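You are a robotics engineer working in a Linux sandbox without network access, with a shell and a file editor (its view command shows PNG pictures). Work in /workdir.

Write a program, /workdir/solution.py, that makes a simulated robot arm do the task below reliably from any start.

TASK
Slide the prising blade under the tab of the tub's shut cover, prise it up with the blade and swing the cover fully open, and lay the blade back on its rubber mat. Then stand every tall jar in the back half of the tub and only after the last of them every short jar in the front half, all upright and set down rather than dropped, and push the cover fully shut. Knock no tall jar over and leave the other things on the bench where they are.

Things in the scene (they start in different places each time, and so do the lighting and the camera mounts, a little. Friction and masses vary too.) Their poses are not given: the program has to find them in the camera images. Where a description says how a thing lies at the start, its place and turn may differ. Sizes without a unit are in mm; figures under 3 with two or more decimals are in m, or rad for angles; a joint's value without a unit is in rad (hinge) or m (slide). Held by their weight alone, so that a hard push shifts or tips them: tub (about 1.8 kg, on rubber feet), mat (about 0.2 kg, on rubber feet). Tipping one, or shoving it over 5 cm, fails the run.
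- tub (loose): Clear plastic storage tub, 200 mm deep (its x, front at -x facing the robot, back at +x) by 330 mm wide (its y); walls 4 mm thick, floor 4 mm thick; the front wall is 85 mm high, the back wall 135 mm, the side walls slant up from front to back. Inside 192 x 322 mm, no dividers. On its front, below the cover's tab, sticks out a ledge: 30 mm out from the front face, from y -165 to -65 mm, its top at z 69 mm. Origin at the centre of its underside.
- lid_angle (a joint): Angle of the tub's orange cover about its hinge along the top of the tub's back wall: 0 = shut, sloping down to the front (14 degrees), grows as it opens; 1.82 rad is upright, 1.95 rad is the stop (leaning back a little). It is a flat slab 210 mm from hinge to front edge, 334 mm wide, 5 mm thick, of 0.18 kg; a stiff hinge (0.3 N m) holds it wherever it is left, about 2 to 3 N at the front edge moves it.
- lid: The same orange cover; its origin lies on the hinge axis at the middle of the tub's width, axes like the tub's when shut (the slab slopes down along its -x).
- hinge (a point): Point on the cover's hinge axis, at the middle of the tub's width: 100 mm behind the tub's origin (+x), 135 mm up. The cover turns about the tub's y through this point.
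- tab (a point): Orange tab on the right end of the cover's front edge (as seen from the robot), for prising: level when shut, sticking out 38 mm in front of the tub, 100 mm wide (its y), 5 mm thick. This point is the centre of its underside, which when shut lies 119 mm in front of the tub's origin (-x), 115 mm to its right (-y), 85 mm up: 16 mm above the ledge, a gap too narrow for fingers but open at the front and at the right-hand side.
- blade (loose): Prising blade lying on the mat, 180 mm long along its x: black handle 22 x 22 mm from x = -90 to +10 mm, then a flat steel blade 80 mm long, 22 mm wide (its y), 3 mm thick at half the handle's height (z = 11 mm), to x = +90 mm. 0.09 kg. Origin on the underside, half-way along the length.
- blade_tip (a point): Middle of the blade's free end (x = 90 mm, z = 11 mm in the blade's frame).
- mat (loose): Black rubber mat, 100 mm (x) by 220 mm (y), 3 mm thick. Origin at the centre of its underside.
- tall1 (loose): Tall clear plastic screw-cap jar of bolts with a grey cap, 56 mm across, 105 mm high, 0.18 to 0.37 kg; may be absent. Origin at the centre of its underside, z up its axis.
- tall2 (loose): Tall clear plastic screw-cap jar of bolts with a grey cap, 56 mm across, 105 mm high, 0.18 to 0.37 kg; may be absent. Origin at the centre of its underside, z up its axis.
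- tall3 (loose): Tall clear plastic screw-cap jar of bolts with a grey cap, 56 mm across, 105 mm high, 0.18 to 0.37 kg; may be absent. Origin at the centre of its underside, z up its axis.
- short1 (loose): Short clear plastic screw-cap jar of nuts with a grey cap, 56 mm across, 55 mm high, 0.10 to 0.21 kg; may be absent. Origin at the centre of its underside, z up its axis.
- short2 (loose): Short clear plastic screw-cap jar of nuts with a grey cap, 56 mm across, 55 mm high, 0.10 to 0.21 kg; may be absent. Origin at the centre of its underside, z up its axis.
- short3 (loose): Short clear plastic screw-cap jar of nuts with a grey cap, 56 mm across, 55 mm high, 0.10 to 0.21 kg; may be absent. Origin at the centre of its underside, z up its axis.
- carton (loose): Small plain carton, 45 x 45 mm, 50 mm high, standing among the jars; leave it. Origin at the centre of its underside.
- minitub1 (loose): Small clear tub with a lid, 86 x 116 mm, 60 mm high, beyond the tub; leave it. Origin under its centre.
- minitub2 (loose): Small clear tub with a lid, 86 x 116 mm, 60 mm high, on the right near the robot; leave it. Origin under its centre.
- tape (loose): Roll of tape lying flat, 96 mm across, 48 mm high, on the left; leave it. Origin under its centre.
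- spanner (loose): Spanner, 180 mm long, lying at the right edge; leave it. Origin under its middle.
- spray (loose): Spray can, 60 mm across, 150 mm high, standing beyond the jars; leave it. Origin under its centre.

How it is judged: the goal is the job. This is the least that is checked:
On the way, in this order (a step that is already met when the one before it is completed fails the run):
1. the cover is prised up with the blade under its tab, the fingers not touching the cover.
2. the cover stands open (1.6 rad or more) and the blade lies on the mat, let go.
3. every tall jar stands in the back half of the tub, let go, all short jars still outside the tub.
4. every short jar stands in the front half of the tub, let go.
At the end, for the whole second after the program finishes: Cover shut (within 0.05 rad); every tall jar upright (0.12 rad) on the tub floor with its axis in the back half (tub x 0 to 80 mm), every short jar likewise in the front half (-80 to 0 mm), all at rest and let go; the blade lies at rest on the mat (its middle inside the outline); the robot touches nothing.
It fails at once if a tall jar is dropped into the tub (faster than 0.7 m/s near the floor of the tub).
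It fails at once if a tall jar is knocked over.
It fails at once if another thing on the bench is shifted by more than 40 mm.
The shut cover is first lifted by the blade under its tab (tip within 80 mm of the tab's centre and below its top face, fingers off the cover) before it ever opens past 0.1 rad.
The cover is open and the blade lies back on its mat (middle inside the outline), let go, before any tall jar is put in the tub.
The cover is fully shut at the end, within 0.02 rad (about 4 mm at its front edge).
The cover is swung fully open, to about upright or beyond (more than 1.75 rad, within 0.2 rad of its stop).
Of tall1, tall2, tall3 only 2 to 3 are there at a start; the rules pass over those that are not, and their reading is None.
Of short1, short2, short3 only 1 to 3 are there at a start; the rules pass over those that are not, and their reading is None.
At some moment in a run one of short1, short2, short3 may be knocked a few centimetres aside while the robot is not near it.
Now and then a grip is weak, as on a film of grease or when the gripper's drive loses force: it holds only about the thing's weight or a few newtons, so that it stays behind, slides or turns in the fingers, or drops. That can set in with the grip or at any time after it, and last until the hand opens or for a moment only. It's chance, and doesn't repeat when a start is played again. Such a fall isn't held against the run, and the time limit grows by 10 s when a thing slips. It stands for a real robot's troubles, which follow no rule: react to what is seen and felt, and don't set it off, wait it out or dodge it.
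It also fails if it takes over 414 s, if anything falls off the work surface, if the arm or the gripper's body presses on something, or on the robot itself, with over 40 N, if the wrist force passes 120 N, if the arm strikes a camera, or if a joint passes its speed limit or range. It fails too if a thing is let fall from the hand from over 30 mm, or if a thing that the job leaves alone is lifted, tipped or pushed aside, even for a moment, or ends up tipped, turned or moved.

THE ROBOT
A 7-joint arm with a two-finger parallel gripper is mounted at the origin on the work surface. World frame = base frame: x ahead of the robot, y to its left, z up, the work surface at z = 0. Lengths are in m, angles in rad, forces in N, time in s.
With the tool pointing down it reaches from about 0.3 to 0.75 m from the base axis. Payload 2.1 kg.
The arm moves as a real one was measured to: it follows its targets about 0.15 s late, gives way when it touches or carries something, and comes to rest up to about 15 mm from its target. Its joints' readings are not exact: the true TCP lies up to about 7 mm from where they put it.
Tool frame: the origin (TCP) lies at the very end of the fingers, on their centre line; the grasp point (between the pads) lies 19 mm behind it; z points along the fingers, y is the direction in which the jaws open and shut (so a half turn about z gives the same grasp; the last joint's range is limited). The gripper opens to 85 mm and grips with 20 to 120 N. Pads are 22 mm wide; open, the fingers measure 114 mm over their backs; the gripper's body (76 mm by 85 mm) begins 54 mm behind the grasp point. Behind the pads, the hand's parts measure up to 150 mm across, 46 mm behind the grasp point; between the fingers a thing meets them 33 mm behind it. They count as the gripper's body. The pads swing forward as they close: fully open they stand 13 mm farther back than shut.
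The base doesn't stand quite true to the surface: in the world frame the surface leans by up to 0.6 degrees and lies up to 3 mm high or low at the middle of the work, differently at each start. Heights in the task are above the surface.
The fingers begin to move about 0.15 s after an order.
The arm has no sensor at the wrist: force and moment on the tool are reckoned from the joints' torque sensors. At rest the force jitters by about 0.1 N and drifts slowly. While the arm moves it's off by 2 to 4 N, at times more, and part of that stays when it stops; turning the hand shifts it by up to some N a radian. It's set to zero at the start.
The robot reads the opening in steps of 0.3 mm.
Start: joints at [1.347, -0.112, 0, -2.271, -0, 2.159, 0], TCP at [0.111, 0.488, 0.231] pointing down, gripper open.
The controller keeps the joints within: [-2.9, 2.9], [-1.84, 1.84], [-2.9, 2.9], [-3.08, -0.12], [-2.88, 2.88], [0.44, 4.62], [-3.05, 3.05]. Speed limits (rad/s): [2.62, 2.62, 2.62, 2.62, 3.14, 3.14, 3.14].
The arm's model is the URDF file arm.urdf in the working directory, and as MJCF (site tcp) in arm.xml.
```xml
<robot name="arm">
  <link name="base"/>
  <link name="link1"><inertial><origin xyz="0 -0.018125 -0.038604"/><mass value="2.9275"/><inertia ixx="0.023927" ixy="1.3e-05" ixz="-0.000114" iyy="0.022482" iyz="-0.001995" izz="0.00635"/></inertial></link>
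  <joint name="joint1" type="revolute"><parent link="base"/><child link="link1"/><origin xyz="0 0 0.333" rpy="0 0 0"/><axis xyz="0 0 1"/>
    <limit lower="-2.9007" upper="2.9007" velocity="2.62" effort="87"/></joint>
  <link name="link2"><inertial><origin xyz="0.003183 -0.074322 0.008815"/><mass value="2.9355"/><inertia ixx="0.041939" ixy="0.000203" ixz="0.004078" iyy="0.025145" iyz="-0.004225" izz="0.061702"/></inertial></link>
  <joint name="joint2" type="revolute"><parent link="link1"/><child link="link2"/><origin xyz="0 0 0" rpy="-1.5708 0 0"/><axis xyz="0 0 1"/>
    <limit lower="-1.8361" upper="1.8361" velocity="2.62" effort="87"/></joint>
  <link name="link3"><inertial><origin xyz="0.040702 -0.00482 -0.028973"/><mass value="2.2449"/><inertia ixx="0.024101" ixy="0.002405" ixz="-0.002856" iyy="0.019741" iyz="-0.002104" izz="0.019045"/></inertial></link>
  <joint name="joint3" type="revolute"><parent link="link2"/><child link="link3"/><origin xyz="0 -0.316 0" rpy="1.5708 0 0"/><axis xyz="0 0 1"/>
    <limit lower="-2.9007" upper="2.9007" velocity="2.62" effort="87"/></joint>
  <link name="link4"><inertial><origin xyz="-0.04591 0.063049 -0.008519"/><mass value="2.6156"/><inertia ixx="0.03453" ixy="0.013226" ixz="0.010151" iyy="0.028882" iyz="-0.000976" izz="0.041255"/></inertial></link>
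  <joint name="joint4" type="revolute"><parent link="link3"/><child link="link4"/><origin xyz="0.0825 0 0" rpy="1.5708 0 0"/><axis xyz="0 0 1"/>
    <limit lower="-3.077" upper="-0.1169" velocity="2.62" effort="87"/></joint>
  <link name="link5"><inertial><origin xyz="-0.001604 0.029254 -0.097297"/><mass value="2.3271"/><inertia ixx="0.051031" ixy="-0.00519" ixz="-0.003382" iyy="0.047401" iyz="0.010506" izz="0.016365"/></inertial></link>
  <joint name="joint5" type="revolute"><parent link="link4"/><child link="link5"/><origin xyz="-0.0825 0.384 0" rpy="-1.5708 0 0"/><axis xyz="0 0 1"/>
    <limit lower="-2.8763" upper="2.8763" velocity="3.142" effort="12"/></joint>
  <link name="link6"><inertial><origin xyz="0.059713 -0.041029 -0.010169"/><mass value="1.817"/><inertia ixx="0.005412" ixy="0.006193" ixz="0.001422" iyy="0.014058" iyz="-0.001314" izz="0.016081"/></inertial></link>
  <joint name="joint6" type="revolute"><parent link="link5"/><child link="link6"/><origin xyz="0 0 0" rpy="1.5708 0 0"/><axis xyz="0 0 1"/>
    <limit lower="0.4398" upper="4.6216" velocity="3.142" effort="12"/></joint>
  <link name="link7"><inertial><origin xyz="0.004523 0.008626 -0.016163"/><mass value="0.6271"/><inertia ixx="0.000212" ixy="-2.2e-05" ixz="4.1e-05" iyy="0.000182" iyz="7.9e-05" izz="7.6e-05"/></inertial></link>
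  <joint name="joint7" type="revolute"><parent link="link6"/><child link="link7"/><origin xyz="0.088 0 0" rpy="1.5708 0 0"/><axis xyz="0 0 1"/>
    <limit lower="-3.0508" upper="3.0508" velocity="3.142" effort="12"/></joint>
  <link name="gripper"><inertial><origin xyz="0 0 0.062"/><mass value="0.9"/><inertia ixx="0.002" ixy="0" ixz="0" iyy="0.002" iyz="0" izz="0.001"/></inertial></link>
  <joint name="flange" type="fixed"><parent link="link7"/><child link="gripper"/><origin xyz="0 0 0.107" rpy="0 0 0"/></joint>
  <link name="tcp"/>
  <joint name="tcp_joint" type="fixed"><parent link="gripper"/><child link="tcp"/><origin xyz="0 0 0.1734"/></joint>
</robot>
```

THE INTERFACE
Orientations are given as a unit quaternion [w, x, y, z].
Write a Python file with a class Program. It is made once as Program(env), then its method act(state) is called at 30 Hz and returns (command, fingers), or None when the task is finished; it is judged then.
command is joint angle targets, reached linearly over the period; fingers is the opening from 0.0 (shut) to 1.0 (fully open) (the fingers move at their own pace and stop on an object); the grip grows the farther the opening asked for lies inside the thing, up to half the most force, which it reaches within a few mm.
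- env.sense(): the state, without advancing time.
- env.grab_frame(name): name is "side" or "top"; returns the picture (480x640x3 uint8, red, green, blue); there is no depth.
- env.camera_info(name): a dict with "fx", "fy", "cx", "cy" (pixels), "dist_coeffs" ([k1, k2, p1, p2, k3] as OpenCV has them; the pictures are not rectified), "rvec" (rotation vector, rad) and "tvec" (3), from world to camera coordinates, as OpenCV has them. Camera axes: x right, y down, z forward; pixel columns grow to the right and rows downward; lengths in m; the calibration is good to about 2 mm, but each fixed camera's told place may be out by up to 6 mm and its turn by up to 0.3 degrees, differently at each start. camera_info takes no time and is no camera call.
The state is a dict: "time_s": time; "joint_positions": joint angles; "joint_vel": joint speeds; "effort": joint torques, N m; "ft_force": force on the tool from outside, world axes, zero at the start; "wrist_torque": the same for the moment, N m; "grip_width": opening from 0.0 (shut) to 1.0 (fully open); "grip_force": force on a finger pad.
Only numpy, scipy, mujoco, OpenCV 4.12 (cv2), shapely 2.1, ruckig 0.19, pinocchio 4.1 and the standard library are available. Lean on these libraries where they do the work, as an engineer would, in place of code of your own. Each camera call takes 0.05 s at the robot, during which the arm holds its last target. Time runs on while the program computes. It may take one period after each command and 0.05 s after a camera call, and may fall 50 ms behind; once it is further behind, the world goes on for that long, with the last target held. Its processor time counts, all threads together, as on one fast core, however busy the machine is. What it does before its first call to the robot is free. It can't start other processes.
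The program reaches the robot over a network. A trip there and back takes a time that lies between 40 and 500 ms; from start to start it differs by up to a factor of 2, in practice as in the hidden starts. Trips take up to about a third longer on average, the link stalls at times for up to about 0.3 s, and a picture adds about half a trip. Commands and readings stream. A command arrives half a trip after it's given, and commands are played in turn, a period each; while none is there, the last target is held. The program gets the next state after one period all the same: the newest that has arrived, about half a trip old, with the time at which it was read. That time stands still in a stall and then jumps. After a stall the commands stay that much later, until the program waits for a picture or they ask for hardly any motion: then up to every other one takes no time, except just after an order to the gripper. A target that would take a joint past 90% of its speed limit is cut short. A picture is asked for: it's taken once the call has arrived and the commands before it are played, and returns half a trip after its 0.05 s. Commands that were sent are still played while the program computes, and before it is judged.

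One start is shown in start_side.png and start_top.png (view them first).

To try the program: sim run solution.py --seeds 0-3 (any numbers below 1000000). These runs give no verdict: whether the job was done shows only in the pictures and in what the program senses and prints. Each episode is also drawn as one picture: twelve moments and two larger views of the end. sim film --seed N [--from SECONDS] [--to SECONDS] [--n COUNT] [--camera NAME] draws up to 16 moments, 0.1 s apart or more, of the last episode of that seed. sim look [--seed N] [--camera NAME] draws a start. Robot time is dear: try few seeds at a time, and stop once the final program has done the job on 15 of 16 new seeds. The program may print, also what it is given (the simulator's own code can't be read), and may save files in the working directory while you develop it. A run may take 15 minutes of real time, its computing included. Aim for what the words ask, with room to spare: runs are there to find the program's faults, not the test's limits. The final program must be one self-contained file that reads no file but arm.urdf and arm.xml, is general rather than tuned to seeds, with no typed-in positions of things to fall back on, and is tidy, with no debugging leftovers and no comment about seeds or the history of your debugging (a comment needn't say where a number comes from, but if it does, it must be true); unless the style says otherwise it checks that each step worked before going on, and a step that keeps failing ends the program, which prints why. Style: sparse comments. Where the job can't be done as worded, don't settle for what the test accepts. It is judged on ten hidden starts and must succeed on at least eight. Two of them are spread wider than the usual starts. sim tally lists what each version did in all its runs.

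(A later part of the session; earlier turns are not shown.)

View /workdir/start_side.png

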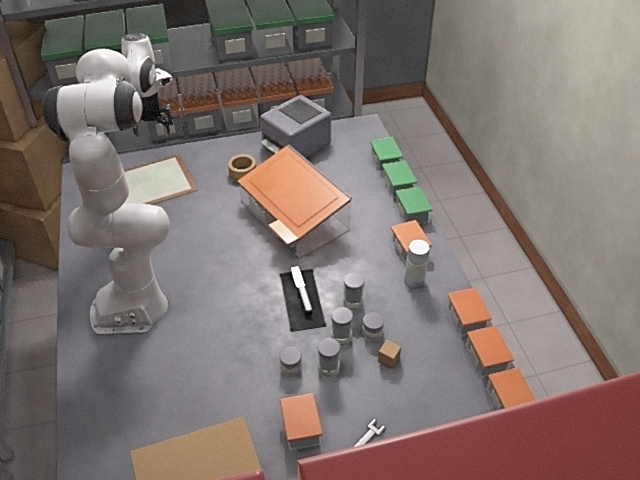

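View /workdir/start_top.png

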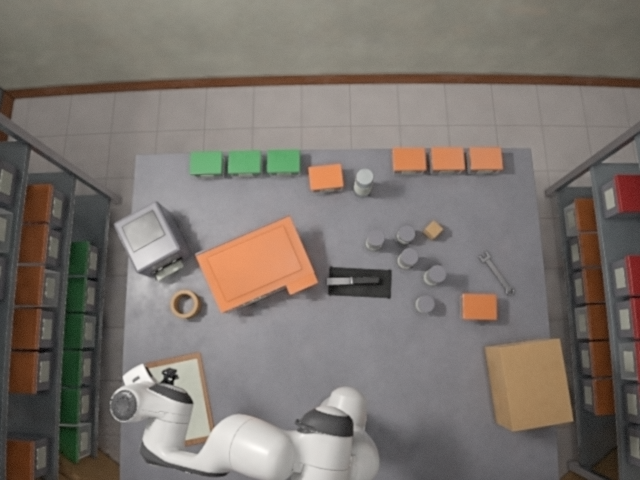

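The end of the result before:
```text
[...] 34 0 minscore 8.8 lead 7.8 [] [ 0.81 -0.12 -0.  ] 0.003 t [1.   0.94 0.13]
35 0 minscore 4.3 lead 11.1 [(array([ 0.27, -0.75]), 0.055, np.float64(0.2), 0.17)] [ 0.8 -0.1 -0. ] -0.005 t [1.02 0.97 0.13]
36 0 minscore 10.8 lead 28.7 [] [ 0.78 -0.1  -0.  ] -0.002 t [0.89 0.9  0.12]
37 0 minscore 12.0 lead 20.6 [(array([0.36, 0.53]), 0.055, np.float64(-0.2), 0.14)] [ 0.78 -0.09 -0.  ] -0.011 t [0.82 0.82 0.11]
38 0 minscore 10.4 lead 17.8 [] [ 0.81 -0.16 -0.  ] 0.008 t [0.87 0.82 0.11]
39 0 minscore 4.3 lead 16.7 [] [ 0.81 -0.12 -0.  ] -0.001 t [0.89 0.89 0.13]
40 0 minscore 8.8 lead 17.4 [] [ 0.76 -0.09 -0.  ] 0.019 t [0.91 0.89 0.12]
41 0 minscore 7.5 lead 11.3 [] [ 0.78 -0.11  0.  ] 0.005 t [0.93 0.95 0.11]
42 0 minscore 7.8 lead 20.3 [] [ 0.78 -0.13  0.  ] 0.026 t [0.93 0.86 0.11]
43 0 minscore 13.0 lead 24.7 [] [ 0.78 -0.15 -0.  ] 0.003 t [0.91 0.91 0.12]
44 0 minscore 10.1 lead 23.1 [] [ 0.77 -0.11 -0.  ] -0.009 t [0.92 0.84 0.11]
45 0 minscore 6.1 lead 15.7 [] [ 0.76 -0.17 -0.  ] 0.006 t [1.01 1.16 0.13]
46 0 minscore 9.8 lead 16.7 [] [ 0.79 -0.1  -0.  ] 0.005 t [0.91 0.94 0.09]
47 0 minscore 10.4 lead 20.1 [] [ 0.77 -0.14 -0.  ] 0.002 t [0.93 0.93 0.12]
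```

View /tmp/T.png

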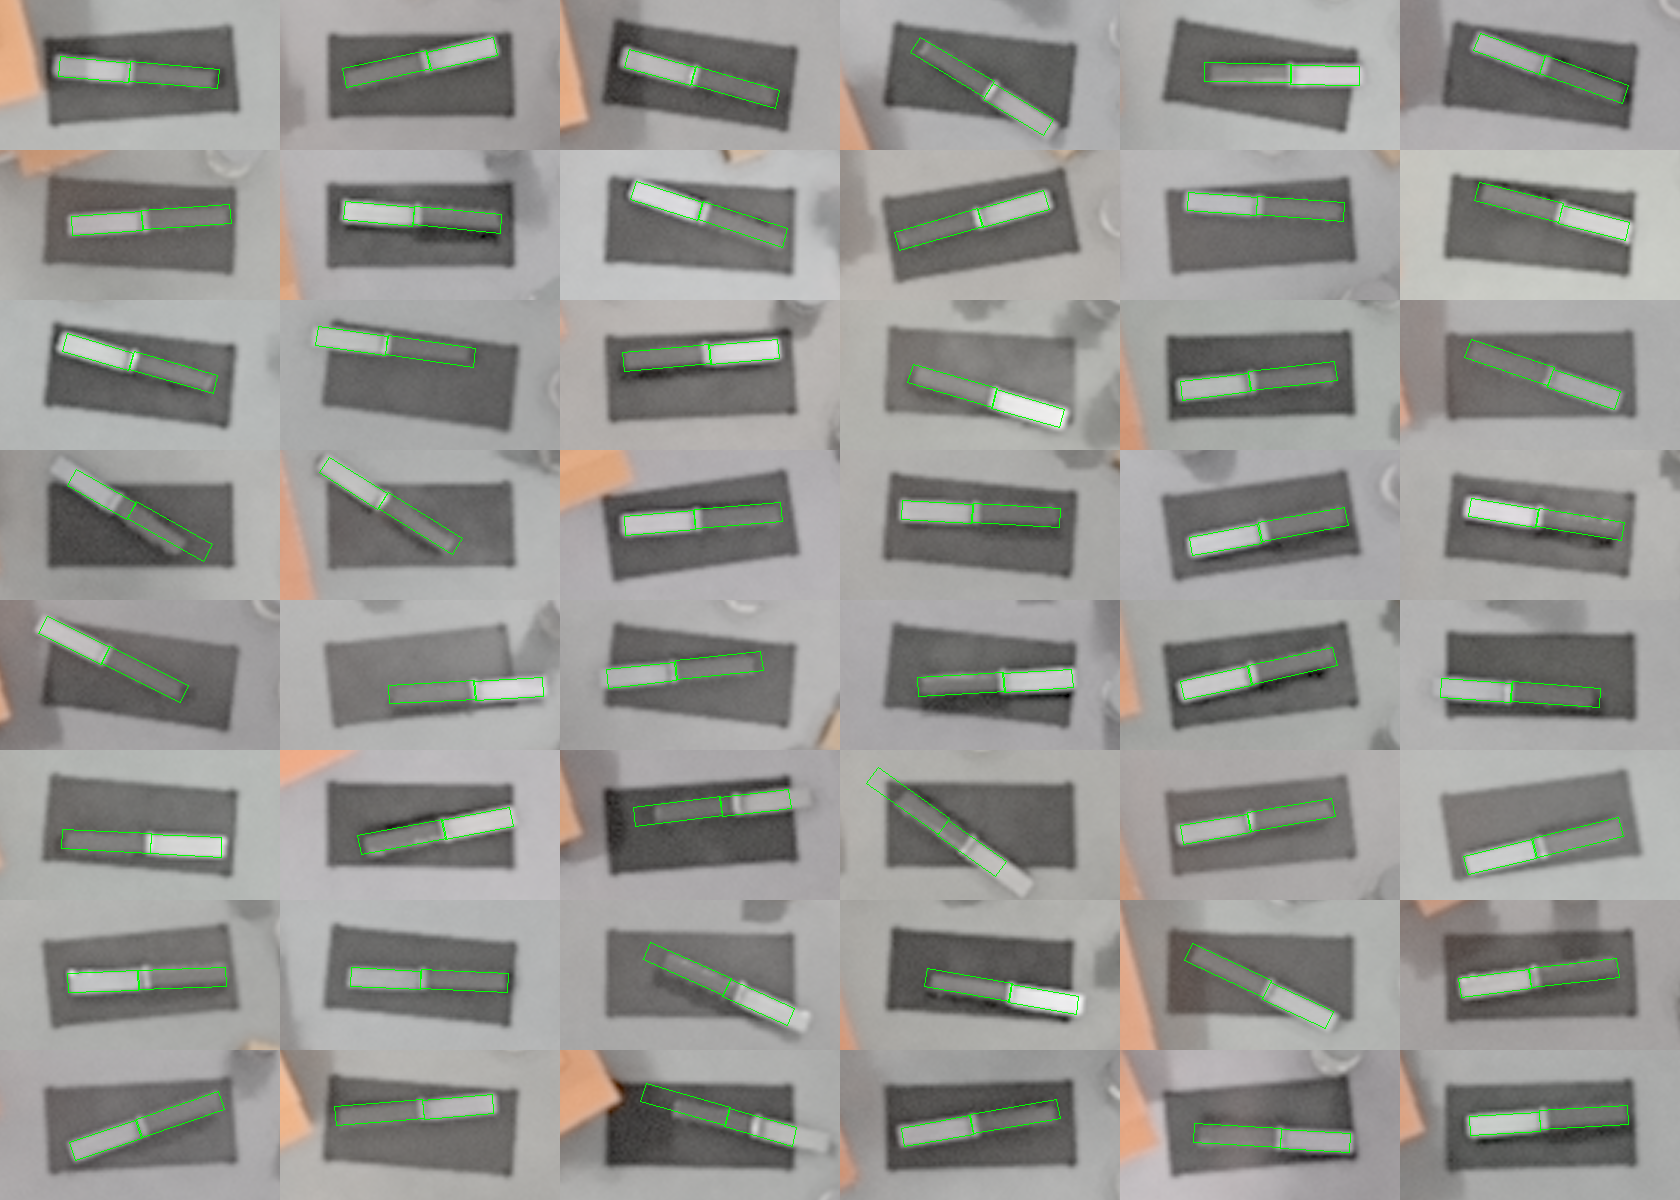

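```bash
cd /workdir; python - <<'E'
s=open('dev/b_vision.py').read()
a=s.index("    flat = box([0.008, 0.09]");b=s.index("def find_clutter")
s=s[:a]+'''    shifts = np.arange(-0.05, 0.05, 0.001)
    behind, ahead = (sample(top.grey, top.camera.project(placed(
        shifts[:, None, None] * [1, 0, 0] + box(np.linspace(*span, 6), [-0.004, 0.004], [0.02]), np.array([x, y, z, yaw]))))
        .mean(axis=1) for span in ((-0.008, 0.003), (0.005, 0.016)))
    rise = (ahead - behind) / (behind + 20)
    blade = np.r_[np.array([x, y, z]) + shifts[rise.argmax()] * heading(yaw), yaw]
    flat = box([0.008, 0.09], [-0.011, 0.011], [0.0125])

    def frame(v):
        return blade + np.r_[v[0] * heading(yaw + np.pi / 2), v[1]]

    fit = fit_outline([(top.camera, top.grey / (bright - dark))], lambda v: [placed(flat, frame(v))], [0, 0],
                      [0.003, 0.05], 0.25, (2.5, 1.5))[0]
    return frame(fit)


'''+s[b:]
s=s.replace('''        caps = caps[(likeness > 0.13) & (sample(top.colour, top.camera.project(caps)) < 0.25)]
''','''        coloured = [np.median(sample(top.colour, top.camera.project(arc(caps, r))), axis=1) > 0.22 for r in (0.01, 0.04)]
        caps = caps[(likeness > 0.13) & ~np.any(coloured, axis=0)]
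''')
open('dev/b_vision.py','w').write(s)
E
sh dev/mk.sh; OMP_NUM_THREADS=1 python dev/k1.py | sort -n | grep -v ' 0 minscore.*\[\] '
```

View /tmp/T.png

```text
4 0 minscore 11.0 lead 25.2 [(array([ 0.26, -0.74]), 0.055, np.float64(-1.7), 0.27)] [ 0.81 -0.15 -0.  ] 0.019 t [0.88 0.98 0.14]
17 0 minscore 5.4 lead 12.9 [(array([0.42, 0.54]), 0.055, np.float64(-1.6), 0.26)] [ 0.81 -0.11 -0.  ] 0.015 t [0.97 0.91 0.12]
24 0 minscore 12.0 lead 23.5 [(array([0.38, 0.5 ]), 0.055, np.float64(-0.4), 0.16), (array([ 0.31, -0.59]), 0.055, np.float64(-1.6), 0.14)] [ 0.73 -0.11  0.  ] 0.014 t [0.99 0.88 0.12]
35 0 minscore 4.3 lead 11.1 [(array([ 0.27, -0.75]), 0.055, np.float64(0.2), 0.17)] [ 0.8 -0.1 -0. ] -0.005 t [0.94 0.88 0.13]
```

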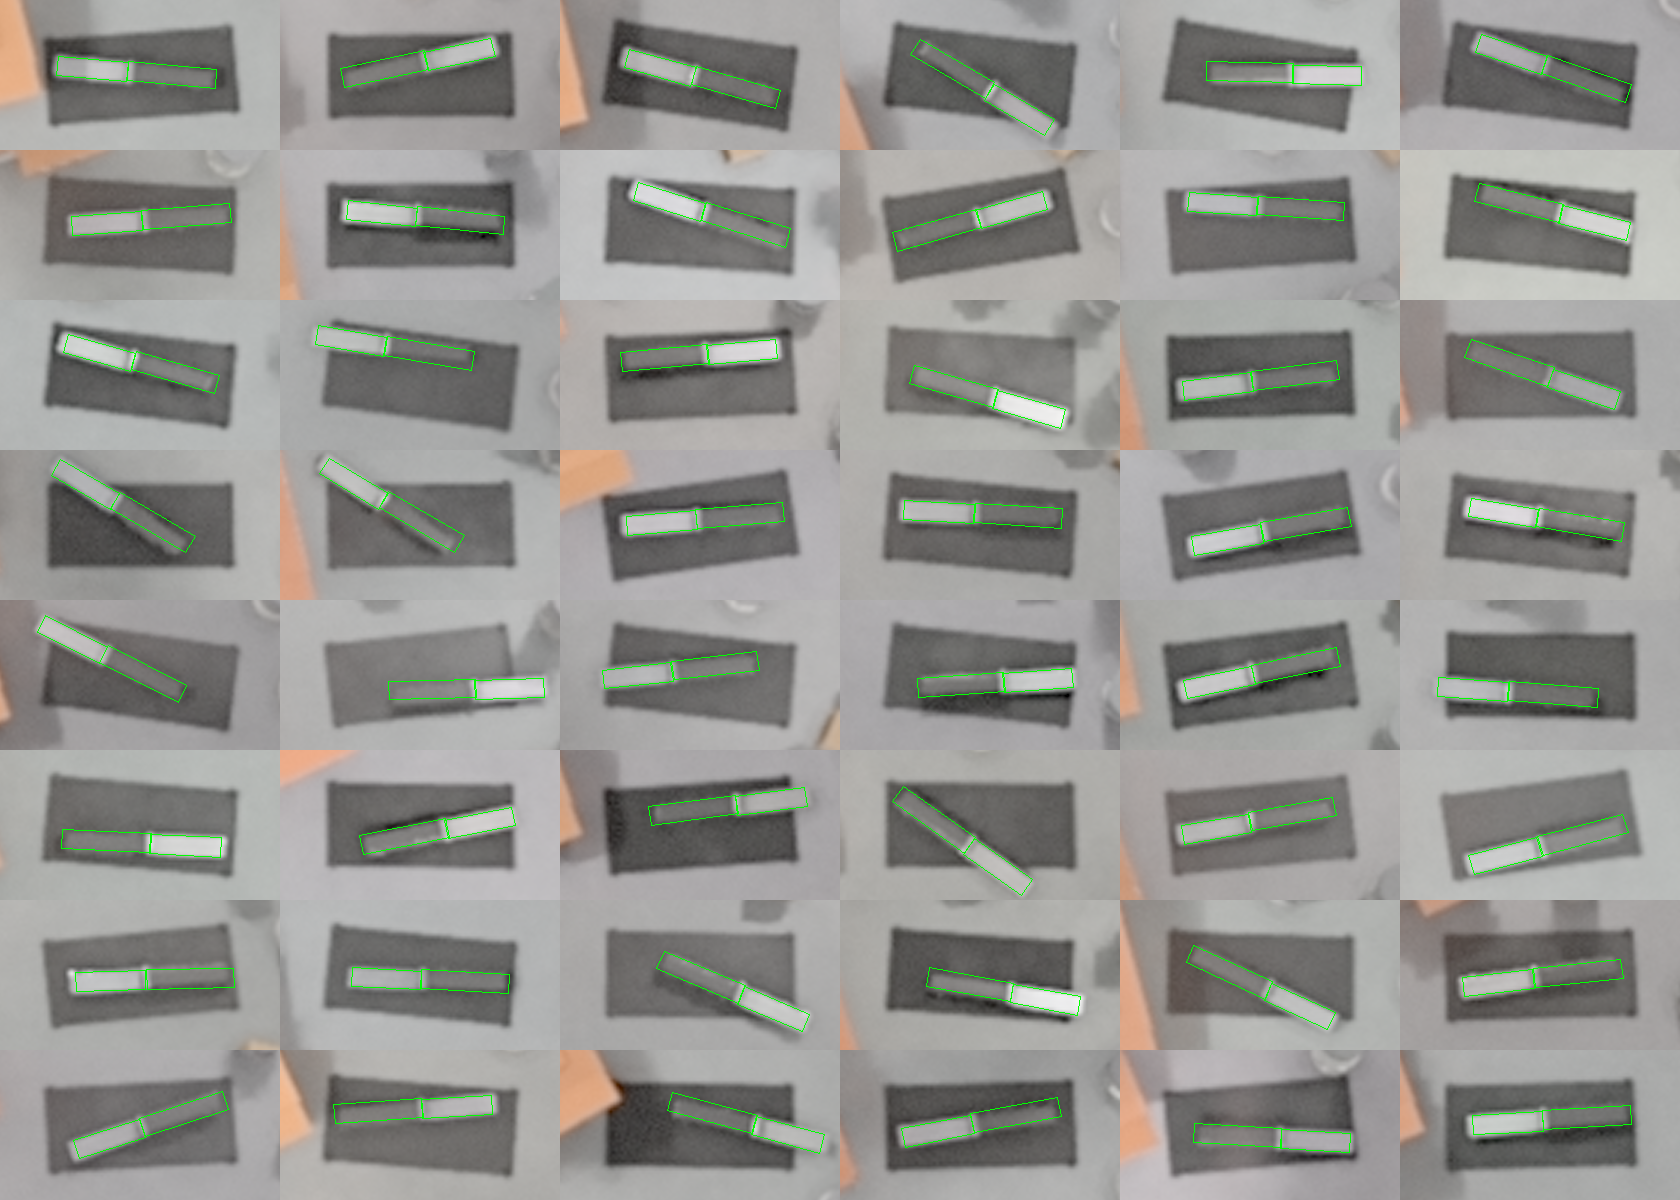

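```bash
cd /workdir; sed -i 's/((-0.008, 0.003), (0.005, 0.016))/((-0.01, 0.001), (0.003, 0.014))/' dev/b_vision.py
cat >> dev/a_motion.py <<'E'

    def felt(self, limit, direction=None):
        """A test for a force that has grown by limit since now, along direction or any way."""
        start = self.force(10)
        if direction is None:
            return lambda: np.linalg.norm(self.force() - start) > limit
        return lambda: (self.force() - start) @ direction > limit

    def lower(self, z, speed, limit=5.0):
        """Go down to z or until something is met, and then ease off; True on contact."""
        contact = self.felt(limit, UP)
        if not (yield from self.line(raised(self.hand, z), speed, contact)):
            for _ in range(18):
                yield
                if contact():
                    break
            else:
                return False
        self.trimming = False
        yield from self.wait(0.35)
        self.touched = self.tcp
        yield from self.line(raised(self.hand, self.touched[2]), 0.05)
        return True

    def rise(self, z, speed=0.2, until=None):
        self.trimming = True
        return (yield from self.line(raised(self.hand, max(z, self.hand[2])), speed, until))

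    def jaws(self, opening, speed=0.06):
        """Move the fingers gently and wait until they have stopped."""
        for value in np.linspace(self.opening, opening, int(abs(opening - self.opening) / speed / DT) + 2):
            self.opening = value
            yield
        yield from self.wait(0.7)
E
cat > dev/c_task.py <<'E'


def hand_parts(hand, opening):
    """[(outline from above, lowest height)] for the parts of the hand and wrist."""
    back = pad_setback(opening)
    parts = [box([-0.038, 0.038], [-0.043, 0.043], [-0.073, -0.17]),
             box([-0.018, 0.018], [-0.075, 0.075], [-0.063, -0.1]),
             np.r_[arc(-0.17 * UP, 0.05, count=9), arc(-0.38 * UP, 0.06, count=9)],
             placed(box([0, 0.095], [-0.035, 0.035], [-0.19, -0.25]), np.array([0, 0, 0, np.pi / 4]))]
    for side in (1, -1):
        parts.append(box([-0.011, 0.011], side * (opening / 2 + np.array([0, 0.0145])), [-back, -back - 0.04]))
        parts.append(box([-0.018, 0.018], side * (opening / 2 + np.array([0, 0.032])), [-back - 0.04, -0.07]))
    rotation = hand_rotation(*hand[3:])
    return [solid(hand[:3] + part @ rotation.T, np.min) for part in parts]


def solid(points, level=np.max):
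    return shapely.multipoints(points[:, :2]).convex_hull, level(points[:, 2])


def pad_setback(opening):
    return 0.013 * (opening / MAX_OPENING) ** 2.3


def clearance(parts, obstacles):
    """Least gap, sideways or upwards, between parts that come straight down and [(outline, top)]."""
    (shapes, lows), (others, tops) = zip(*parts), zip(*obstacles)
    apart = shapely.distance(np.array(shapes)[:, None], np.array(others))
    return np.maximum(apart, np.array(lows)[:, None] - tops).min()


def blade_parts(frame):
    return [solid(placed(box([-0.09, 0.01], [-0.011, 0.011], [0, 0.022]), frame), np.min),
            solid(placed(box([0.01, 0.09], [-0.011, 0.011], [0.0095]), frame), np.min)]


def nearest_yaw(yaw, p):
    """The same direction, within half a turn of the arm's own at p."""
    return azimuth(p) + wrap(yaw - azimuth(p))


@dataclass
class BladeGrip:
    along: float
    turn: float
    tilt: float
    height: float = 0.001

    def hand(self, blade):
        """The hand's pose for the held blade to lie at this frame."""
        yaw = blade[3] + self.turn
        p = placed([self.along, 0, self.height], blade) + 0.01 * np.sin(self.tilt) * heading(yaw)
        return pose(p, nearest_yaw(yaw, p), self.tilt)


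class Program:
    def __init__(self, env):
        self.env = env
        self.cameras = {"top": Camera(env.camera_info("top"), 17), "side": Camera(env.camera_info("side"), 8)}
        self.robot = None
        self.steps = self.job()
        self.floor = 0.0
        self.angle = 0.0
        self.jars = []
        self.felt_heights = []

    def act(self, state):
        self.robot = self.robot or Robot(state)
        self.robot.observe(state)
        try:
            next(self.steps)
        except StopIteration:
            return None
        except Failure as reason:
            print(f"Stopped: {reason}.")
            return None
        return self.robot.command()

    def job(self):
        self.robot.opening = 0.0
        self.shoot(3, 2)
        yield from self.calibrate()
        self.survey()
        yield from self.feel_bench()
        self.survey()
        yield from self.open_cover()
        yield from self.load(TALL)
        yield from self.load(SHORT)
        yield from self.shut_cover()

    # Looking

    def view(self, name, count=1):
        return View(self.cameras[name], [self.env.grab_frame(name) for _ in range(count)])

    def shoot(self, top=2, side=1):
        self.top, self.side = self.view("top", top), self.view("side", side)

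    def calibrate(self):
        """Show the shut fingers to the cameras, to bring their frames and the arm's into line."""
        robot = self.robot
        shots = {"top": [], "side": []}
        for reach, turn, twist, tilt, names in STANCES:
            yield from robot.swing(pose(reach * heading(turn) + 0.22 * UP, turn + twist, tilt))
            if names:
                yield from robot.halt()
                for name in names:
                    shots[name].append((self.view(name), np.array(self.env.sense()["joint_positions"])))
        sightings = [s for name in shots for s in sight_fingers(robot.kin, shots[name])]
        misses = calibrate(robot.kin, list(self.cameras.values()), sightings)
        for name, camera in self.cameras.items():
            if sum(s[0] is camera and miss < 1.2 for s, miss in zip(sightings, misses)) < 2:
                raise Failure(f"the {name} camera does not show the fingers where the arm has them")
        robot.hand[:3] = robot.kin.fk(robot.ref)[0]

    def survey(self):
        self.tub = find_tub(self.top, self.floor)
        self.mat = find_mat(self.top, self.floor)
        self.clutter = [c for c in find_clutter(self.top, self.floor)
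                        if not c.intersects(footprint(self.tub, [-0.08, 0.08], [-0.14, 0.14]))] + [
                        c - footprint(self.tub, [-0.16, 0.14], [-0.19, 0.2]) for c in find_clutter(self.top, self.floor)
                        if c.intersects(footprint(self.tub, [-0.08, 0.08], [-0.14, 0.14]))]
        self.clutter = [c for c in self.clutter if not c.is_empty]
        self.blade = find_blade_on_mat(self.top, self.mat)
        self.shut_reading = find_cover([self.top, self.side], self.tub)[1]
        self.jars, self.spray = find_jars(self.top, self.side, self.floor)

    def look(self):
        """Draw the arm back out of the cameras' way and find the cover and the jars afresh."""
        robot = self.robot
        yield from robot.rise(CARRY_HEIGHT)
        yield from robot.line(HOME, 0.4)
        yield from robot.wait(0.2)
        self.shoot()
        self.tub, self.angle = find_cover([self.top, self.side], self.tub)
        self.jars = find_jars(self.top, self.side, self.floor)[0]

    def in_tub(self, p):
        return (np.abs(local(p, self.tub)[:2]) < [0.1, 0.165]).all()

    def obstacles(self, without=None):
        found = [(c, self.floor + 0.062) for c in self.clutter]
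        found += [(shapely.Point(j.base[:2]).buffer(JAR_RADIUS), j.base[2] + j.height) for j in self.jars
                  if j is not without and j.score > 0]
        if self.spray is not None:
            found.append((shapely.Point(self.spray[:2]).buffer(0.033), self.floor + SPRAY_HEIGHT))
        walls = [box([-0.1, -0.096], [-0.165, 0.165], [0.085]), box([0.096, 0.1], [-0.165, 0.165], [0.135]),
                 box([-0.13, -0.1], [-0.165, -0.065], [0.069])]
        walls += [box([x, x + 0.025], [y, y + 0.004], [0.116 + x / 4]) for x in np.arange(-0.1, 0.09, 0.025) for y in (-0.165, 0.161)]
        slab, tab = cover_parts(self.tub, self.angle)
        found += [solid(placed(wall, self.tub)) for wall in walls] + [solid(tab)]
        return found + [solid(np.r_[slab[:4] + (slab[4:] - slab[:4]) * a, slab[:4] + (slab[4:] - slab[:4]) * (a + 0.25)])
                        for a in (0, 0.25, 0.5, 0.75)]

    def best(self, options, merit, hands, what):
        """The option of greatest merit whose hand poses can all be reached."""
        for option in sorted(options, key=merit, reverse=True):
            if all(self.robot.kin.reaches(hand) for hand in hands(option)):
                return option
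        raise Failure(f"there is no way to reach {what}")

    def hover(self, hand, above, until=None):
        """Travel to over a pose, come down to just above it and settle; True if until() cut it short."""
        robot = self.robot
        height = max(CARRY_HEIGHT, hand[2] + above)
        if (yield from robot.rise(height, until=until)) or (yield from robot.line(raised(hand, robot.hand[2]), 0.35, until)):
            return True
        yield from robot.wait(0.2)
        if (yield from robot.line(raised(hand, hand[2] + above), 0.15, until)):
            return True
        yield from robot.settle()
        return False

    def feel_bench(self):
        robot = self.robot
        obstacles = self.obstacles() + [(footprint(self.mat, [-0.05, 0.05], [-0.11, 0.11]), 0.025)]
        spots = [pose(placed([x, y, 0], self.tub), self.tub[3]) for x in (-0.17, -0.2) for y in (-0.04, 0, 0.04, 0.08)]
        spot = self.best(spots, lambda h: min(clearance(hand_parts(h, 0), obstacles), 0.025) - 0.02 * local(h[:3], self.tub)[1],
                         lambda h: [h], "the bench in front of the tub")
        yield from self.hover(spot, 0.022)
        if not (yield from robot.lower(-0.025, 0.014)) or abs(robot.touched[2]) > 0.012:
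            raise Failure("the bench is not felt where it should be")
        self.floor = robot.touched[2]
        yield from robot.rise(CARRY_HEIGHT)

    # The cover and the blade

    def prising_frame(self, slant, angle, x=-0.114, z=0.0835):
        """The blade's frame when the leading corner of its tip is at (x, z) of the cover, opened by angle."""
        corner = placed(swung([x, -0.112, z], angle), self.tub)
        yaw = self.tub[3] + slant
        return np.r_[corner - placed([0.09, -0.011 * (slant > 0), 0.011], np.array([0, 0, 0, yaw])), yaw]

    def plan_prising(self):
        obstacles = self.obstacles()
        others = obstacles[:len(obstacles) - 24]

        def grasp_room(grip):
            return min(clearance(hand_parts(grip.hand(self.blade), BLADE_OPENING), obstacles), 0.015)

        def merit(option):
            grip, slant = option
            frame = self.prising_frame(slant, self.angle, -0.165)
            hand = grip.hand(frame)
            room = clearance(hand_parts(hand, 0.022) + blade_parts(frame), others) if others else 1
            twist = max(abs(h[3] - azimuth(h)) for h in (hand, grip.hand(self.blade)))
            return (3 * rooms[id(grip)] + min(room, 0.03) + min(np.hypot(*hand[:2]), 0.32) / 4 - 0.02 * abs(grip.tilt)
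                    - 0.1 * abs(grip.along + 0.025) - 0.002 * abs(slant - 0.5) - 0.01 * max(twist - 2.2, 0) - 0.001 * twist)

        def hands(option):
            grip, slant = option
            return [grip.hand(frame) for frame in (self.blade, self.prising_frame(slant, 0, -0.165), self.prising_frame(slant, OPEN_ANGLE))]

        grips = [BladeGrip(along, turn, tilt) for along in (-0.012, -0.025, -0.04, -0.055) for turn in (0, np.pi) for tilt in (0, -0.25, 0.25)]
        rooms = {id(grip): grasp_room(grip) for grip in grips}
        return self.best([(grip, slant) for grip in grips for slant in (0, 0.25, 0.5, 0.75, 1.0)], merit, hands, "the blade and the tab")

    def blade_lost(self):
        return self.robot.width < 0.016

    def take_blade(self, grip):
        robot = self.robot
        robot.opening = BLADE_OPENING
        hand = grip.hand(self.blade)
        yield from self.hover(hand, 0.03)
        if not (yield from robot.lower(hand[2] - 0.025, 0.016)) or robot.touched[2] > hand[2] + 0.01:
            return False
        under = robot.touched[2] + pad_setback(BLADE_OPENING) - 0.011 * abs(np.sin(grip.tilt))
        robot.trimming = True
        yield from robot.line(raised(hand, robot.touched[2] + 0.005), 0.03)
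        yield from robot.settle()
        yield from robot.jaws(0.008)
        grip.height = robot.tcp[2] - under
        return abs(robot.width - 0.022) < 0.004

    def prise(self, grip, slant):
        robot = self.robot
        gap = 0.077 if self.angle < 0.1 else 0.066
        for offset in (0, -0.004, 0.004):
            start, end = (grip.hand(self.prising_frame(slant, self.angle, x, gap + offset)) for x in (-0.162, -0.114))
            if (yield from self.hover(start, 0.02, self.blade_lost)):
                return
            yield from robot.line(start, 0.04)
            yield from robot.settle(0.0012)
            blocked = robot.felt(5.5, -heading(self.tub[3]))
            yield from robot.line(end, 0.02, blocked)
            yield from robot.wait(0.4)
            if not blocked() or np.linalg.norm(robot.tcp - end[:3]) < 0.008:
                break
            yield from robot.line(start, 0.05)
        else:
            return
        jammed = robot.felt(11)
        for angles, speed in ((np.linspace(self.angle, self.angle + 0.2, 6), 0.035), (np.linspace(self.angle + 0.2, OPEN_ANGLE, 40), 0.08)):
            path = [grip.hand(self.prising_frame(slant, min(a, OPEN_ANGLE))) for a in angles]
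            if (yield from robot.follow(path, speed, lambda: jammed() or self.blade_lost())):
                break
        yield from robot.wait(0.6)
        yield from robot.line(robot.hand - np.r_[0.07 * heading(self.tub[3]), 0, 0], 0.12)

    def lay_blade(self, grip):
        robot = self.robot
        obstacles = self.obstacles()
        frames = [np.r_[placed([x, y, MAT_THICKNESS], self.mat), self.mat[3] + yaw] for yaw in (np.pi / 2, -np.pi / 2)
                  for x in (0, -0.02, 0.02) for y in (0, -0.015, 0.015)]

        def merit(frame):
            hand = grip.hand(frame)
            return (min(clearance(hand_parts(hand, BLADE_OPENING) + blade_parts(frame), obstacles), 0.02)
                    - 0.05 * np.linalg.norm((frame - self.mat)[:2]) - 0.002 * abs(hand[3] - robot.hand[3]))

        hand = grip.hand(self.best(frames, merit, lambda frame: [grip.hand(frame)], "the mat"))
        if (yield from self.hover(hand, 0.025, self.blade_lost)):
            return
        yield from robot.lower(hand[2] - 0.015, 0.016, 4.5)
        yield from robot.jaws(BLADE_OPENING)

    def open_cover(self):
        for _ in range(4):
            if self.blade is None:
                raise Failure("the blade is not to be seen")
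            grip, slant = self.plan_prising()
            if (yield from self.take_blade(grip)):
                if self.angle < 1.8:
                    yield from self.prise(grip, slant)
                yield from self.lay_blade(grip)
            else:
                yield from self.robot.jaws(BLADE_OPENING)
            yield from self.look()
            self.blade = find_blade_on_mat(self.top, self.mat)
            if self.angle > 1.8 and self.blade is not None:
                return
        raise Failure("the cover could not be opened and the blade laid back")

    # The jars

    def jar_hand(self, base, height, yaw):
        tilt = TALL_TILT * (height == TALL)
        depth = 0.036 if height == TALL else 0.031
        p = base + (height - depth) * UP + 0.018 * np.sin(tilt) * heading(yaw)
        return pose(p, nearest_yaw(yaw, p), tilt)

    def jar_lost(self):
        return self.robot.width < 0.049

    def take_jar(self, jar):
        robot = self.robot
        obstacles = self.obstacles(jar)

        def merit(option):
            hand, opening = option
            room = min(clearance(hand_parts(hand, opening), obstacles), (opening - 2 * JAR_RADIUS) / 2 + 0.003, 0.014)
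            return room - 0.001 * abs(hand[3] - azimuth(hand))

        options = [(self.jar_hand(jar.base, jar.height, azimuth(jar.base) + turn), opening)
                   for turn in np.arange(-1.65, 1.7, 0.15) for opening in (0.066, 0.072, 0.08)]
        hand, robot.opening = self.best(options, merit, lambda option: [option[0]], "a jar")
        opening = robot.opening
        yield from self.hover(hand, 0.045)
        if not (yield from robot.lower(hand[2], 0.035, 6)):
            yield from robot.jaws(0.044)
            if abs(robot.width - 2 * JAR_RADIUS) < 0.003:
                return True
        yield from robot.jaws(opening)
        return False

    def stand_jar(self, height, slot):
        robot = self.robot
        hand = self.jar_hand(placed([*slot, 0.004], self.tub), height, self.tub[3])
        level = hand[2] + 0.16
        if (yield from robot.rise(level, 0.15, self.jar_lost)):
            return False
        x, y, _ = local(robot.hand[:3], self.tub)
        route = [raised(hand, level)]
        if x > 0 and y < -0.165:
            route.insert(0, pose(placed([0, min(y, -0.27), level - self.tub[2]], self.tub), *hand[3:]))
        for waypoint in route:
            if (yield from robot.line(waypoint, 0.25, self.jar_lost)):
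                return False
        yield from robot.settle(0.003)
        yield from robot.line(raised(hand, hand[2] + height + 0.01), 0.1)
        yield from robot.settle()
        if not (yield from robot.lower(hand[2] + 0.02, 0.045, 6)):
            yield from robot.lower(hand[2] - 0.02, 0.016)
        yield from robot.jaws(0.064, 0.03)
        yield from robot.rise(hand[2] + 0.05, 0.06)
        return True

    def load(self, height):
        for _ in range(7):
            outside = [j for j in self.jars if j.height == height and j.score > 0.5 and not self.in_tub(j.base)]
            if not outside:
                return
            taken = [local(j.base, self.tub) for j in self.jars if j.height == height and self.in_tub(j.base)]
            x = 0.048 if height == TALL else -0.045
            y = next(y for y in (0.08, -0.08, 0) if all(abs(y - p[1]) > 0.05 for p in taken))
            if (yield from self.take_jar(outside[0])):
                yield from self.stand_jar(height, (x, y))
            yield from self.look()
        raise Failure("the jars could not all be put in the tub")

    def shut_cover(self):
        robot = self.robot

        def push(angle, tilt):
            corner = placed(swung(HINGE + [-0.18, 0, 0.005], angle - COVER_SLOPE), self.tub)
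            yaw = azimuth(self.tub)
            return pose(corner + 0.011 * hand_rotation(yaw, tilt)[:, 0], yaw, tilt)

        def entry(tilt):
            behind = push(self.angle + 0.12 + 0.17 * np.tan(tilt), tilt)
            return [behind - np.r_[0.07 * hand_rotation(*behind[3:])[:, 2], 0, 0], behind]

        for _ in range(3):
            robot.opening = 0.0
            tilt = self.best((0.25, 0.4, 0.55, 0.7, 0.85), lambda t: -t, entry, "behind the cover")
            above, behind = entry(tilt)
            yield from robot.rise(above[2] + 0.02, 0.3)
            yield from robot.line(raised(above, robot.hand[2]), 0.3)
            yield from robot.line(above)
            yield from robot.wait(0.3)
            yield from robot.line(behind, 0.08)
            yield from robot.wait(0.3)
            angles = np.linspace(self.angle + 0.12 + 0.17 * np.tan(tilt), 0.12, 40)
            path = [push(a, np.interp(a, [0.6, 1.6], [0.25, tilt])) for a in angles]
            if not (yield from robot.follow(path, 0.09, robot.felt(12))):
                yield from robot.wait(0.6)
                yield from robot.lower(push(0, 0.25)[2] - 0.025, 0.016, 8)
            yield from self.look()
            if self.angle - self.shut_reading < 0.02:
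                return
        raise Failure("the cover does not shut")
E
cat >> dev/consts.py <<'E'

OPEN_ANGLE = 1.915
BLADE_OPENING = 0.046
TALL_TILT = 0.2
CARRY_HEIGHT = 0.2
HOME = np.array([0.27, 0.0, 0.27, 0.0, 0.0])

# Where the hand is shown for calibration: reach, direction, twist, tilt, and the cameras that can see its fingers.
STANCES = [(0.64, 0.4, 0, 0.95, ("top", "side")), (0.68, 0.0, 0, 0.95, ("top", "side")),
           (0.62, -0.5, 0, 0.95, ("top", "side")), (0.6, -0.4, 0, 0.2, ()), (0.6, -0.35, 1.2, 0, ("side",)),
           (0.52, 0.3, 1.2, 0, ("side",)), (0.36, 0.1, 0.9, 0, ("side",))]
E
cat > dev/hook.py <<'E'


import pickle as _pk, time as _tm
np.set_printoptions(precision=3,suppress=True,linewidth=200)
_P=Program
class Program(_P):
    def __init__(s,env):
        super().__init__(env);s.log=[];s.shots=[];s.tag='';s.info={n:env.camera_info(n) for n in('top','side')}
        s.name='data/r_%d.pkl'%int(abs(s.info['top']['tvec'][1])*1e7);print(s.name)
    def act(s,st):
        try:c=super().act(st)
        except Exception:
            import traceback;print(traceback.format_exc());c=None
        s.log.append((st,s.robot.hand.copy(),s.robot.tcp,s.robot.opening,s.tag))
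        if c is None:
            print('END %.0f'%st['time_s'])
            _pk.dump(dict(log=s.log,shots=s.shots,info=s.info,cams={n:(c.centre,c.rotation) for n,c in s.cameras.items()},off=s.robot.kin.offset,
              **{k:getattr(s,k,None) for k in('tub','mat','floor')}),open(s.name,'wb'))
        return c
    def view(s,name,count=1):
        fr=[s.env.grab_frame(name) for _ in range(count)];st=s.env.sense()
        s.shots.append((name,st['time_s'],s.tag,np.array(st['joint_positions']),fr));return View(s.cameras[name],fr)
    def p(s,*a):print('%.0f'%s.robot.state['time_s'],*a)
    def js(s):return ' '.join('%s%s(%.0f,%.0f)%.0f'%('T' if j.height>.1 else 'S','in' if s.in_tub(j.base) else '',*((local(j.base,s.tub) if s.in_tub(j.base) else j.base)[:2]*1e3),j.score) for j in s.jars)
def _wrap(n,after):
    f=getattr(_P,n,None)
    if f is None:return
    def g(s,*a,**k):
        old=s.tag;s.tag=n;r=yield from f(s,*a,**k);s.tag=old;s.p(n,r if r is not None else '',after(s,*a));return r
    setattr(Program,n,g)
_mm=lambda v:np.round(np.array(v)*1e3,1)
_wrap('calibrate',lambda s:(_mm(s.robot.kin.offset),_M[0]))
_wrap('feel_bench',lambda s:(_mm(s.floor),s.tub,s.js()))
_wrap('take_blade',lambda s,g:(g,_mm(s.robot.touched[2]),_mm(s.robot.width)))
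_wrap('prise',lambda s,g,sl:sl)
_wrap('lay_blade',lambda s,*a:_mm(s.robot.touched[2]))
_wrap('take_jar',lambda s,j,*a:(_mm(s.robot.width),round(s.robot.state['grip_force'])))
_wrap('stand_jar',lambda s,*a:(a,_mm(s.robot.touched[2]-s.floor)))
_wrap('look',lambda s,*a:('%.3f'%s.angle,s.js()))
_wrap('shut_cover',lambda s:(_mm(s.robot.touched[2]-s.floor),round(s.shut_reading,3)))
for _n in('right_jar','recover_blade','feel_height'):_wrap(_n,lambda s,*a:'')
_M=[0];_c=calibrate
def calibrate(*a):
    _M[0]=m=_c(*a);return m
E
cat > dev/mk.sh <<'E'
cd /workdir; python - <<'P'
m=open('dev/a_motion.py').read();i=m.index('\n\nclass Failure')
s=m[:i]+open('dev/consts.py').read()+m[i:]+open('dev/b_vision.py').read()+open('dev/c_task.py').read()
open('solution.py','w').write(s);open('dev/lib.py','w').write(s);open('dev/run.py','w').write(s+open('dev/hook.py').read())
P
E
cat > dev/go.sh <<'E'
cd /workdir; sh dev/mk.sh; sim run dev/run.py --seeds $1 > /tmp/o_$1; awk '/^seed [0-9]+:/{s=$2; sub(":","",s)} /data\/r_/{print "mv "$1" data/run"s".pkl"}' /tmp/o_$1 | sh; sed 's/np.float64//g; s/array//g' /tmp/o_$1
E
sh dev/mk.sh
cat > dev/dry.py <<'E'
from off import *
import lib,time
S=pickle.load(open('data/scenes.pkl','rb'))
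def drive(p,g):
    n=0
    for _ in g:
        r=p.robot;n+=1;st=dict(r.state);st['joint_positions']=r.ref.copy();w=p.hold
        st['grip_width']=max(r.opening,w)/.085;st['ft_force']=np.array([0,0,20.*(r.hand[2]<p.zc)]);r.observe(st)
        p.q5=max(p.q5,abs(r.ref[4]));p.q4=min(p.q4,r.ref[3])
    return n/30
for s,(tub,mat,b,jars,spray,cl) in enumerate(S):
    p=Program.__new__(Program);p.robot=Robot({'joint_positions':np.array([0,-.3,0,-2.5,0,2.2,0]),'joint_vel':np.zeros(7),'grip_width':0});p.q5=0;p.q4=0
    p.tub,p.mat,p.blade,p.jars,p.spray,p.floor,p.angle,p.shut_reading=tub,mat,b,[j for j in jars if j.score>.5],spray,0,0,0
    p.clutter=[c for c in cl if not c.intersects(footprint(tub,[-.08,.08],[-.14,.14]))];T=[];o=''
    def look():
        yield from p.robot.rise(.2);yield from p.robot.line(HOME,.4)
    p.look=look
    try:
        p.hold=0;p.zc=0;T.append(drive(p,p.feel_bench()));p.floor=0
        g,sl=p.plan_prising();o+='%.3f %.1f %.2f slant %.2f room %.0f'%(g.along,g.turn,g.tilt,sl,1e3*clearance(hand_parts(g.hand(b),.046),p.obstacles()))
        p.hold=.022;p.zc=0;T.append(drive(p,p.take_blade(g)));p.zc=-1;T.append(drive(p,p.prise(g,sl)));p.angle=1.9;p.zc=.003;T.append(drive(p,p.lay_blade(g)));drive(p,look());p.hold=.056;p.zc=-1
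        for h,x in((TALL,.048),(SHORT,-.045)):
            for j,y in zip([j for j in p.jars if j.height==h],(.08,-.08,0)):
                t=drive(p,p.take_jar(j));o+=' %.0f'%(1e3*clearance(hand_parts(p.robot.hand,.07),p.obstacles(j)));p.jars=[k for k in p.jars if k is not j];t+=drive(p,p.stand_jar(h,(x,y)));o+='/%.0f'%(1e3*clearance(hand_parts(raised(p.robot.hand,h-.03),.064),p.obstacles()))
                p.jars.append(Jar(placed([x,y,.004],tub),h,9,9));t+=drive(p,look());T.append(t)
        p.hold=0
        def look2():
            yield from look();p.angle=0
        p.look=look2;T.append(drive(p,p.shut_cover()))
    except Failure as e:o+=' FAIL '+str(e)
    print(s,o,np.round(T),'q5 %.2f q4 %.2f'%(p.q5,p.q4))
E
python dev/dry.py
```

```text
0 -0.025 0.0 0.00 slant 1.00 room 77 51/5 81/5 14/6 [ 7.  9. 17.  8. 26. 25. 26. 16.] q5 0.11 q4 -2.90
1 -0.025 0.0 0.00 slant 0.75 room 16 24/5 72/5 22/6 17/6 19/6 [ 7.  9. 18.  8. 26. 25. 26. 24. 25. 16.] q5 0.06 q4 -2.90
2 -0.025 0.0 0.00 slant 1.00 room 89 53/5 29/5 87/6 [ 7.  9. 17.  8. 26. 25. 26. 16.] q5 0.14 q4 -2.91
3 -0.025 3.1 0.00 slant 1.00 room 41 34/5 24/5 46/6 113/6 35/6 [ 7.  9. 18.  8. 25. 25. 26. 24. 25. 16.] q5 0.15 q4 -2.91
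4 -0.025 0.0 0.00 slant 0.50 room 54 22/5 58/5 35/6 [ 7.  9. 18.  8. 25. 25. 25. 17.] q5 0.09 q4 -2.92
5 -0.025 0.0 0.00 slant 0.50 room 65 20/5 44/5 17/6 35/6 23/6 [ 7.  9. 17.  8. 27. 25. 25. 25. 25. 17.] q5 0.09 q4 -2.96
6 -0.025 0.0 0.00 slant 0.50 room 20 14/5 64/5 16/6 19/6 [ 7.  9. 17.  8. 26. 24. 24. 24. 17.] q5 0.08 q4 -2.82
7 -0.025 0.0 0.00 slant 1.00 room 23 82/5 19/5 37/5 82/6 19/6 [ 7.  9. 17.  8. 25. 25. 26. 25. 25. 16.] q5 0.14 q4 -2.93
8 -0.055 0.0 0.00 slant 0.50 room 16 13/5 20/5 37/5 22/6 16/6 [ 7.  9. 17.  8. 26. 25. 26. 25. 24. 16.] q5 0.09 q4 -2.82
9 -0.025 0.0 0.00 slant 0.75 room 84 58/5 56/5 24/6 [ 7.  9. 18.  8. 26. 25. 25. 17.] q5 0.09 q4 -2.91
10 -0.040 0.0 0.00 slant 1.00 room 12 22/5 123/5 31/6 37/6 [ 7.  9. 17.  8. 26. 24. 27. 25. 17.] q5 0.13 q4 -2.98
11 -0.025 0.0 0.00 slant 1.00 room 20 43/5 52/5 27/6 [ 7.  9. 19.  8. 26. 25. 25. 17.] q5 0.12 q4 -2.92
12 -0.025 0.0 0.00 slant 0.50 room 60 55/5 50/5 21/6 82/6 23/6 [ 7.  9. 17.  8. 25. 25. 26. 25. 26. 17.] q5 0.08 q4 -2.95
13 -0.025 0.0 0.00 slant 1.00 room 89 22/5 31/5 29/6 21/6 35/6 [ 7.  9. 17.  8. 26. 24. 26. 26. 25. 17.] q5 0.11 q4 -2.90
14 -0.025 0.0 0.00 slant 0.50 room 58 33/5 25/5 27/5 13/6 35/6 103/6 [ 7.  9. 18.  8. 25. 26. 25. 25. 24. 26. 17.] q5 0.06 q4 -2.82
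15 -0.025 0.0 0.00 slant 0.50 room 37 28/5 20/5 45/5 71/6 34/6 15/6 [ 7.  9. 18.  8. 26. 25. 25. 26. 24. 24. 16.] q5 0.07 q4 -2.92
16 -0.025 3.1 0.00 slant 1.00 room 84 93/5 13/5 26/5 35/6 88/6 [ 7.  9. 17.  8. 26. 26. 26. 25. 24. 17.] q5 0.23 q4 -2.96
17 -0.025 0.0 0.00 slant 0.75 room 79 24/5 35/5 15/6 [ 7.  9. 18.  8. 26. 25. 26. 17.] q5 0.11 q4 -2.97
18 -0.025 0.0 0.00 slant 0.50 room 82 42/5 13/5 92/5 63/6 [ 7.  9. 17.  8. 26. 26. 26. 26. 17.] q5 0.10 q4 -2.95
19 -0.025 0.0 0.00 slant 0.50 room 67 49/5 13/5 71/5 32/6 [ 7.  9. 17.  8. 26. 25. 25. 25. 16.] q5 0.22 q4 -2.97
20 -0.025 0.0 0.00 slant 0.50 room 64 20/5 69/5 17/6 17/6 34/6 [ 7.  9. 17.  8. 26. 24. 26. 25. 25. 17.] q5 0.07 q4 -2.90
21 -0.025 0.0 0.00 slant 0.75 room 38 13/5 27/5 21/6 [ 7.  9. 17.  8. 27. 25. 25. 16.] q5 0.13 q4 -2.95
22 -0.025 0.0 0.00 slant 0.50 room 69 91/5 66/5 48/6 [ 7.  9. 17.  8. 26. 26. 26. 17.] q5 0.08 q4 -2.92
23 -0.025 0.0 0.00 slant 1.00 room 74 15/5 36/5 20/5 17/6 133/6 [ 7.  9. 17.  8. 27. 26. 25. 26. 25. 17.] q5 0.19 q4 -2.98
24 -0.025 0.0 0.00 slant 1.00 room 85 14/5 28/5 41/5 15/6 [ 7.  9. 17.  8. 27. 25. 25. 25. 17.] q5 0.11 q4 -2.91
25 -0.025 0.0 0.00 slant 0.75 room 58 26/5 42/5 17/6 16/6 24/6 [ 7.  9. 18.  8. 26. 26. 25. 25. 25. 17.] q5 0.10 q4 -2.93
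26 -0.025 3.1 0.00 slant 0.75 room 23 20/5 55/5 40/5 76/6 10/6 [ 7.  9. 17.  8. 27. 26. 25. 25. 25. 16.] q5 0.09 q4 -2.97
27 -0.025 0.0 0.00 slant 1.00 room 73 20/5 40/5 43/6 89/6 19/6 [ 7.  9. 18.  8. 26. 26. 26. 24. 26. 17.] q5 0.13 q4 -2.99
28 -0.025 3.1 0.00 slant 1.00 room 75 38/5 51/5 81/6 35/6 [ 7.  9. 17.  8. 26. 25. 25. 26. 17.] q5 0.13 q4 -2.92
29 -0.025 3.1 0.00 slant 1.00 room 45 71/5 29/5 51/5 33/6 58/6 [ 7.  9. 17.  8. 26. 25. 25. 26. 26. 16.] q5 0.14 q4 -2.93
30 -0.025 0.0 0.00 slant 1.00 room 77 38/5 43/5 21/6 18/6 [ 7.  9. 19.  8. 27. 25. 26. 25. 17.] q5 0.15 q4 -2.94
31 -0.025 0.0 0.00 slant 0.50 room 42 13/5 38/5 37/5 16/6 20/6 77/6 [ 7.  9. 18.  8. 25. 25. 25. 25. 23. 25. 17.] q5 0.10 q4 -2.82
32 -0.025 0.0 0.00 slant 0.50 room 85 35/5 25/5 17/6 99/6 22/6 [ 7.  9. 18.  8. 26. 26. 25. 24. 26. 17.] q5 0.09 q4 -2.93
33 -0.025 0.0 0.00 slant 0.75 room 24 20/5 34/5 15/6 73/6 19/6 [ 7.  9. 19.  8. 27. 26. 26. 25. 25. 16.] q5 0.09 q4 -2.97
34 -0.025 0.0 0.00 slant 0.50 room 73 51/5 15/5 39/6 [ 7.  9. 17.  8. 25. 26. 25. 16.] q5 0.06 q4 -2.94
35 -0.025 3.1 0.00 slant 0.50 room 71 24/5 41/5 76/6 75/6 39/6 [ 7.  9. 17.  8. 26. 25. 24. 24. 25. 16.] q5 0.14 q4 -2.93
36 -0.025 0.0 0.00 slant 0.50 room 40 13/5 20/5 54/6 [ 7.  9. 17.  8. 26. 25. 26. 17.] q5 0.05 q4 -2.84
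37 -0.025 0.0 0.00 slant 0.75 room 97 26/5 65/5 38/6 [ 7.  9. 17.  8. 27. 25. 27. 17.] q5 0.11 q4 -2.94
38 -0.025 0.0 0.00 slant 0.50 room 42 20/5 13/5 63/6 88/6 [ 7.  9. 18.  8. 27. 25. 25. 25. 17.] q5 0.07 q4 -2.88
39 -0.025 0.0 0.00 slant 0.75 room 40 21/5 17/5 20/5 35/6 24/6 76/6 [ 7.  9. 18.  8. 26. 25. 26. 25. 25. 26. 16.] q5 0.13 q4 -2.91
40 -0.025 0.0 0.00 slant 0.50 room 28 21/5 15/5 26/6 93/6 [ 7.  9. 18.  8. 26. 26. 26. 24. 16.] q5 0.06 q4 -2.93
41 -0.012 0.0 0.00 slant 0.50 room 16 19/5 33/5 51/5 67/6 [ 7.  9. 17.  8. 26. 24. 25. 24. 17.] q5 0.13 q4 -2.82
42 -0.025 0.0 0.00 slant 0.50 room 69 30/5 28/5 21/5 47/6 10/6 [ 7.  9. 17.  8. 26. 26. 26. 25. 25. 17.] q5 0.06 q4 -2.86
43 -0.025 0.0 0.00 slant 0.50 room 50 13/5 20/5 45/5 28/6 42/6 47/6 [ 7.  9. 18.  8. 27. 26. 25. 26. 25. 25. 17.] q5 0.16 q4 -2.86
44 -0.025 0.0 0.00 slant 0.50 room 82 28/5 13/5 145/5 28/6 [ 7.  9. 18.  8. 25. 26. 25. 24. 16.] q5 0.14 q4 -2.84
45 -0.025 3.1 0.00 slant 0.75 room 78 29/5 46/5 13/5 16/6 17/6 94/6 [ 7.  9. 17.  8. 26. 25. 25. 26. 25. 25. 16.] q5 0.15 q4 -2.96
46 -0.025 0.0 0.00 slant 0.50 room 52 32/5 49/5 38/5 21/6 27/6 [ 7.  9. 18.  8. 26. 25. 24. 26. 25. 16.] q5 0.06 q4 -2.94
47 -0.025 0.0 0.00 slant 0.50 room 92 13/5 13/5 10/6 24/6 35/6 [ 7.  9. 17.  8. 27. 25. 26. 25. 25. 17.] q5 0.08 q4 -2.85
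```

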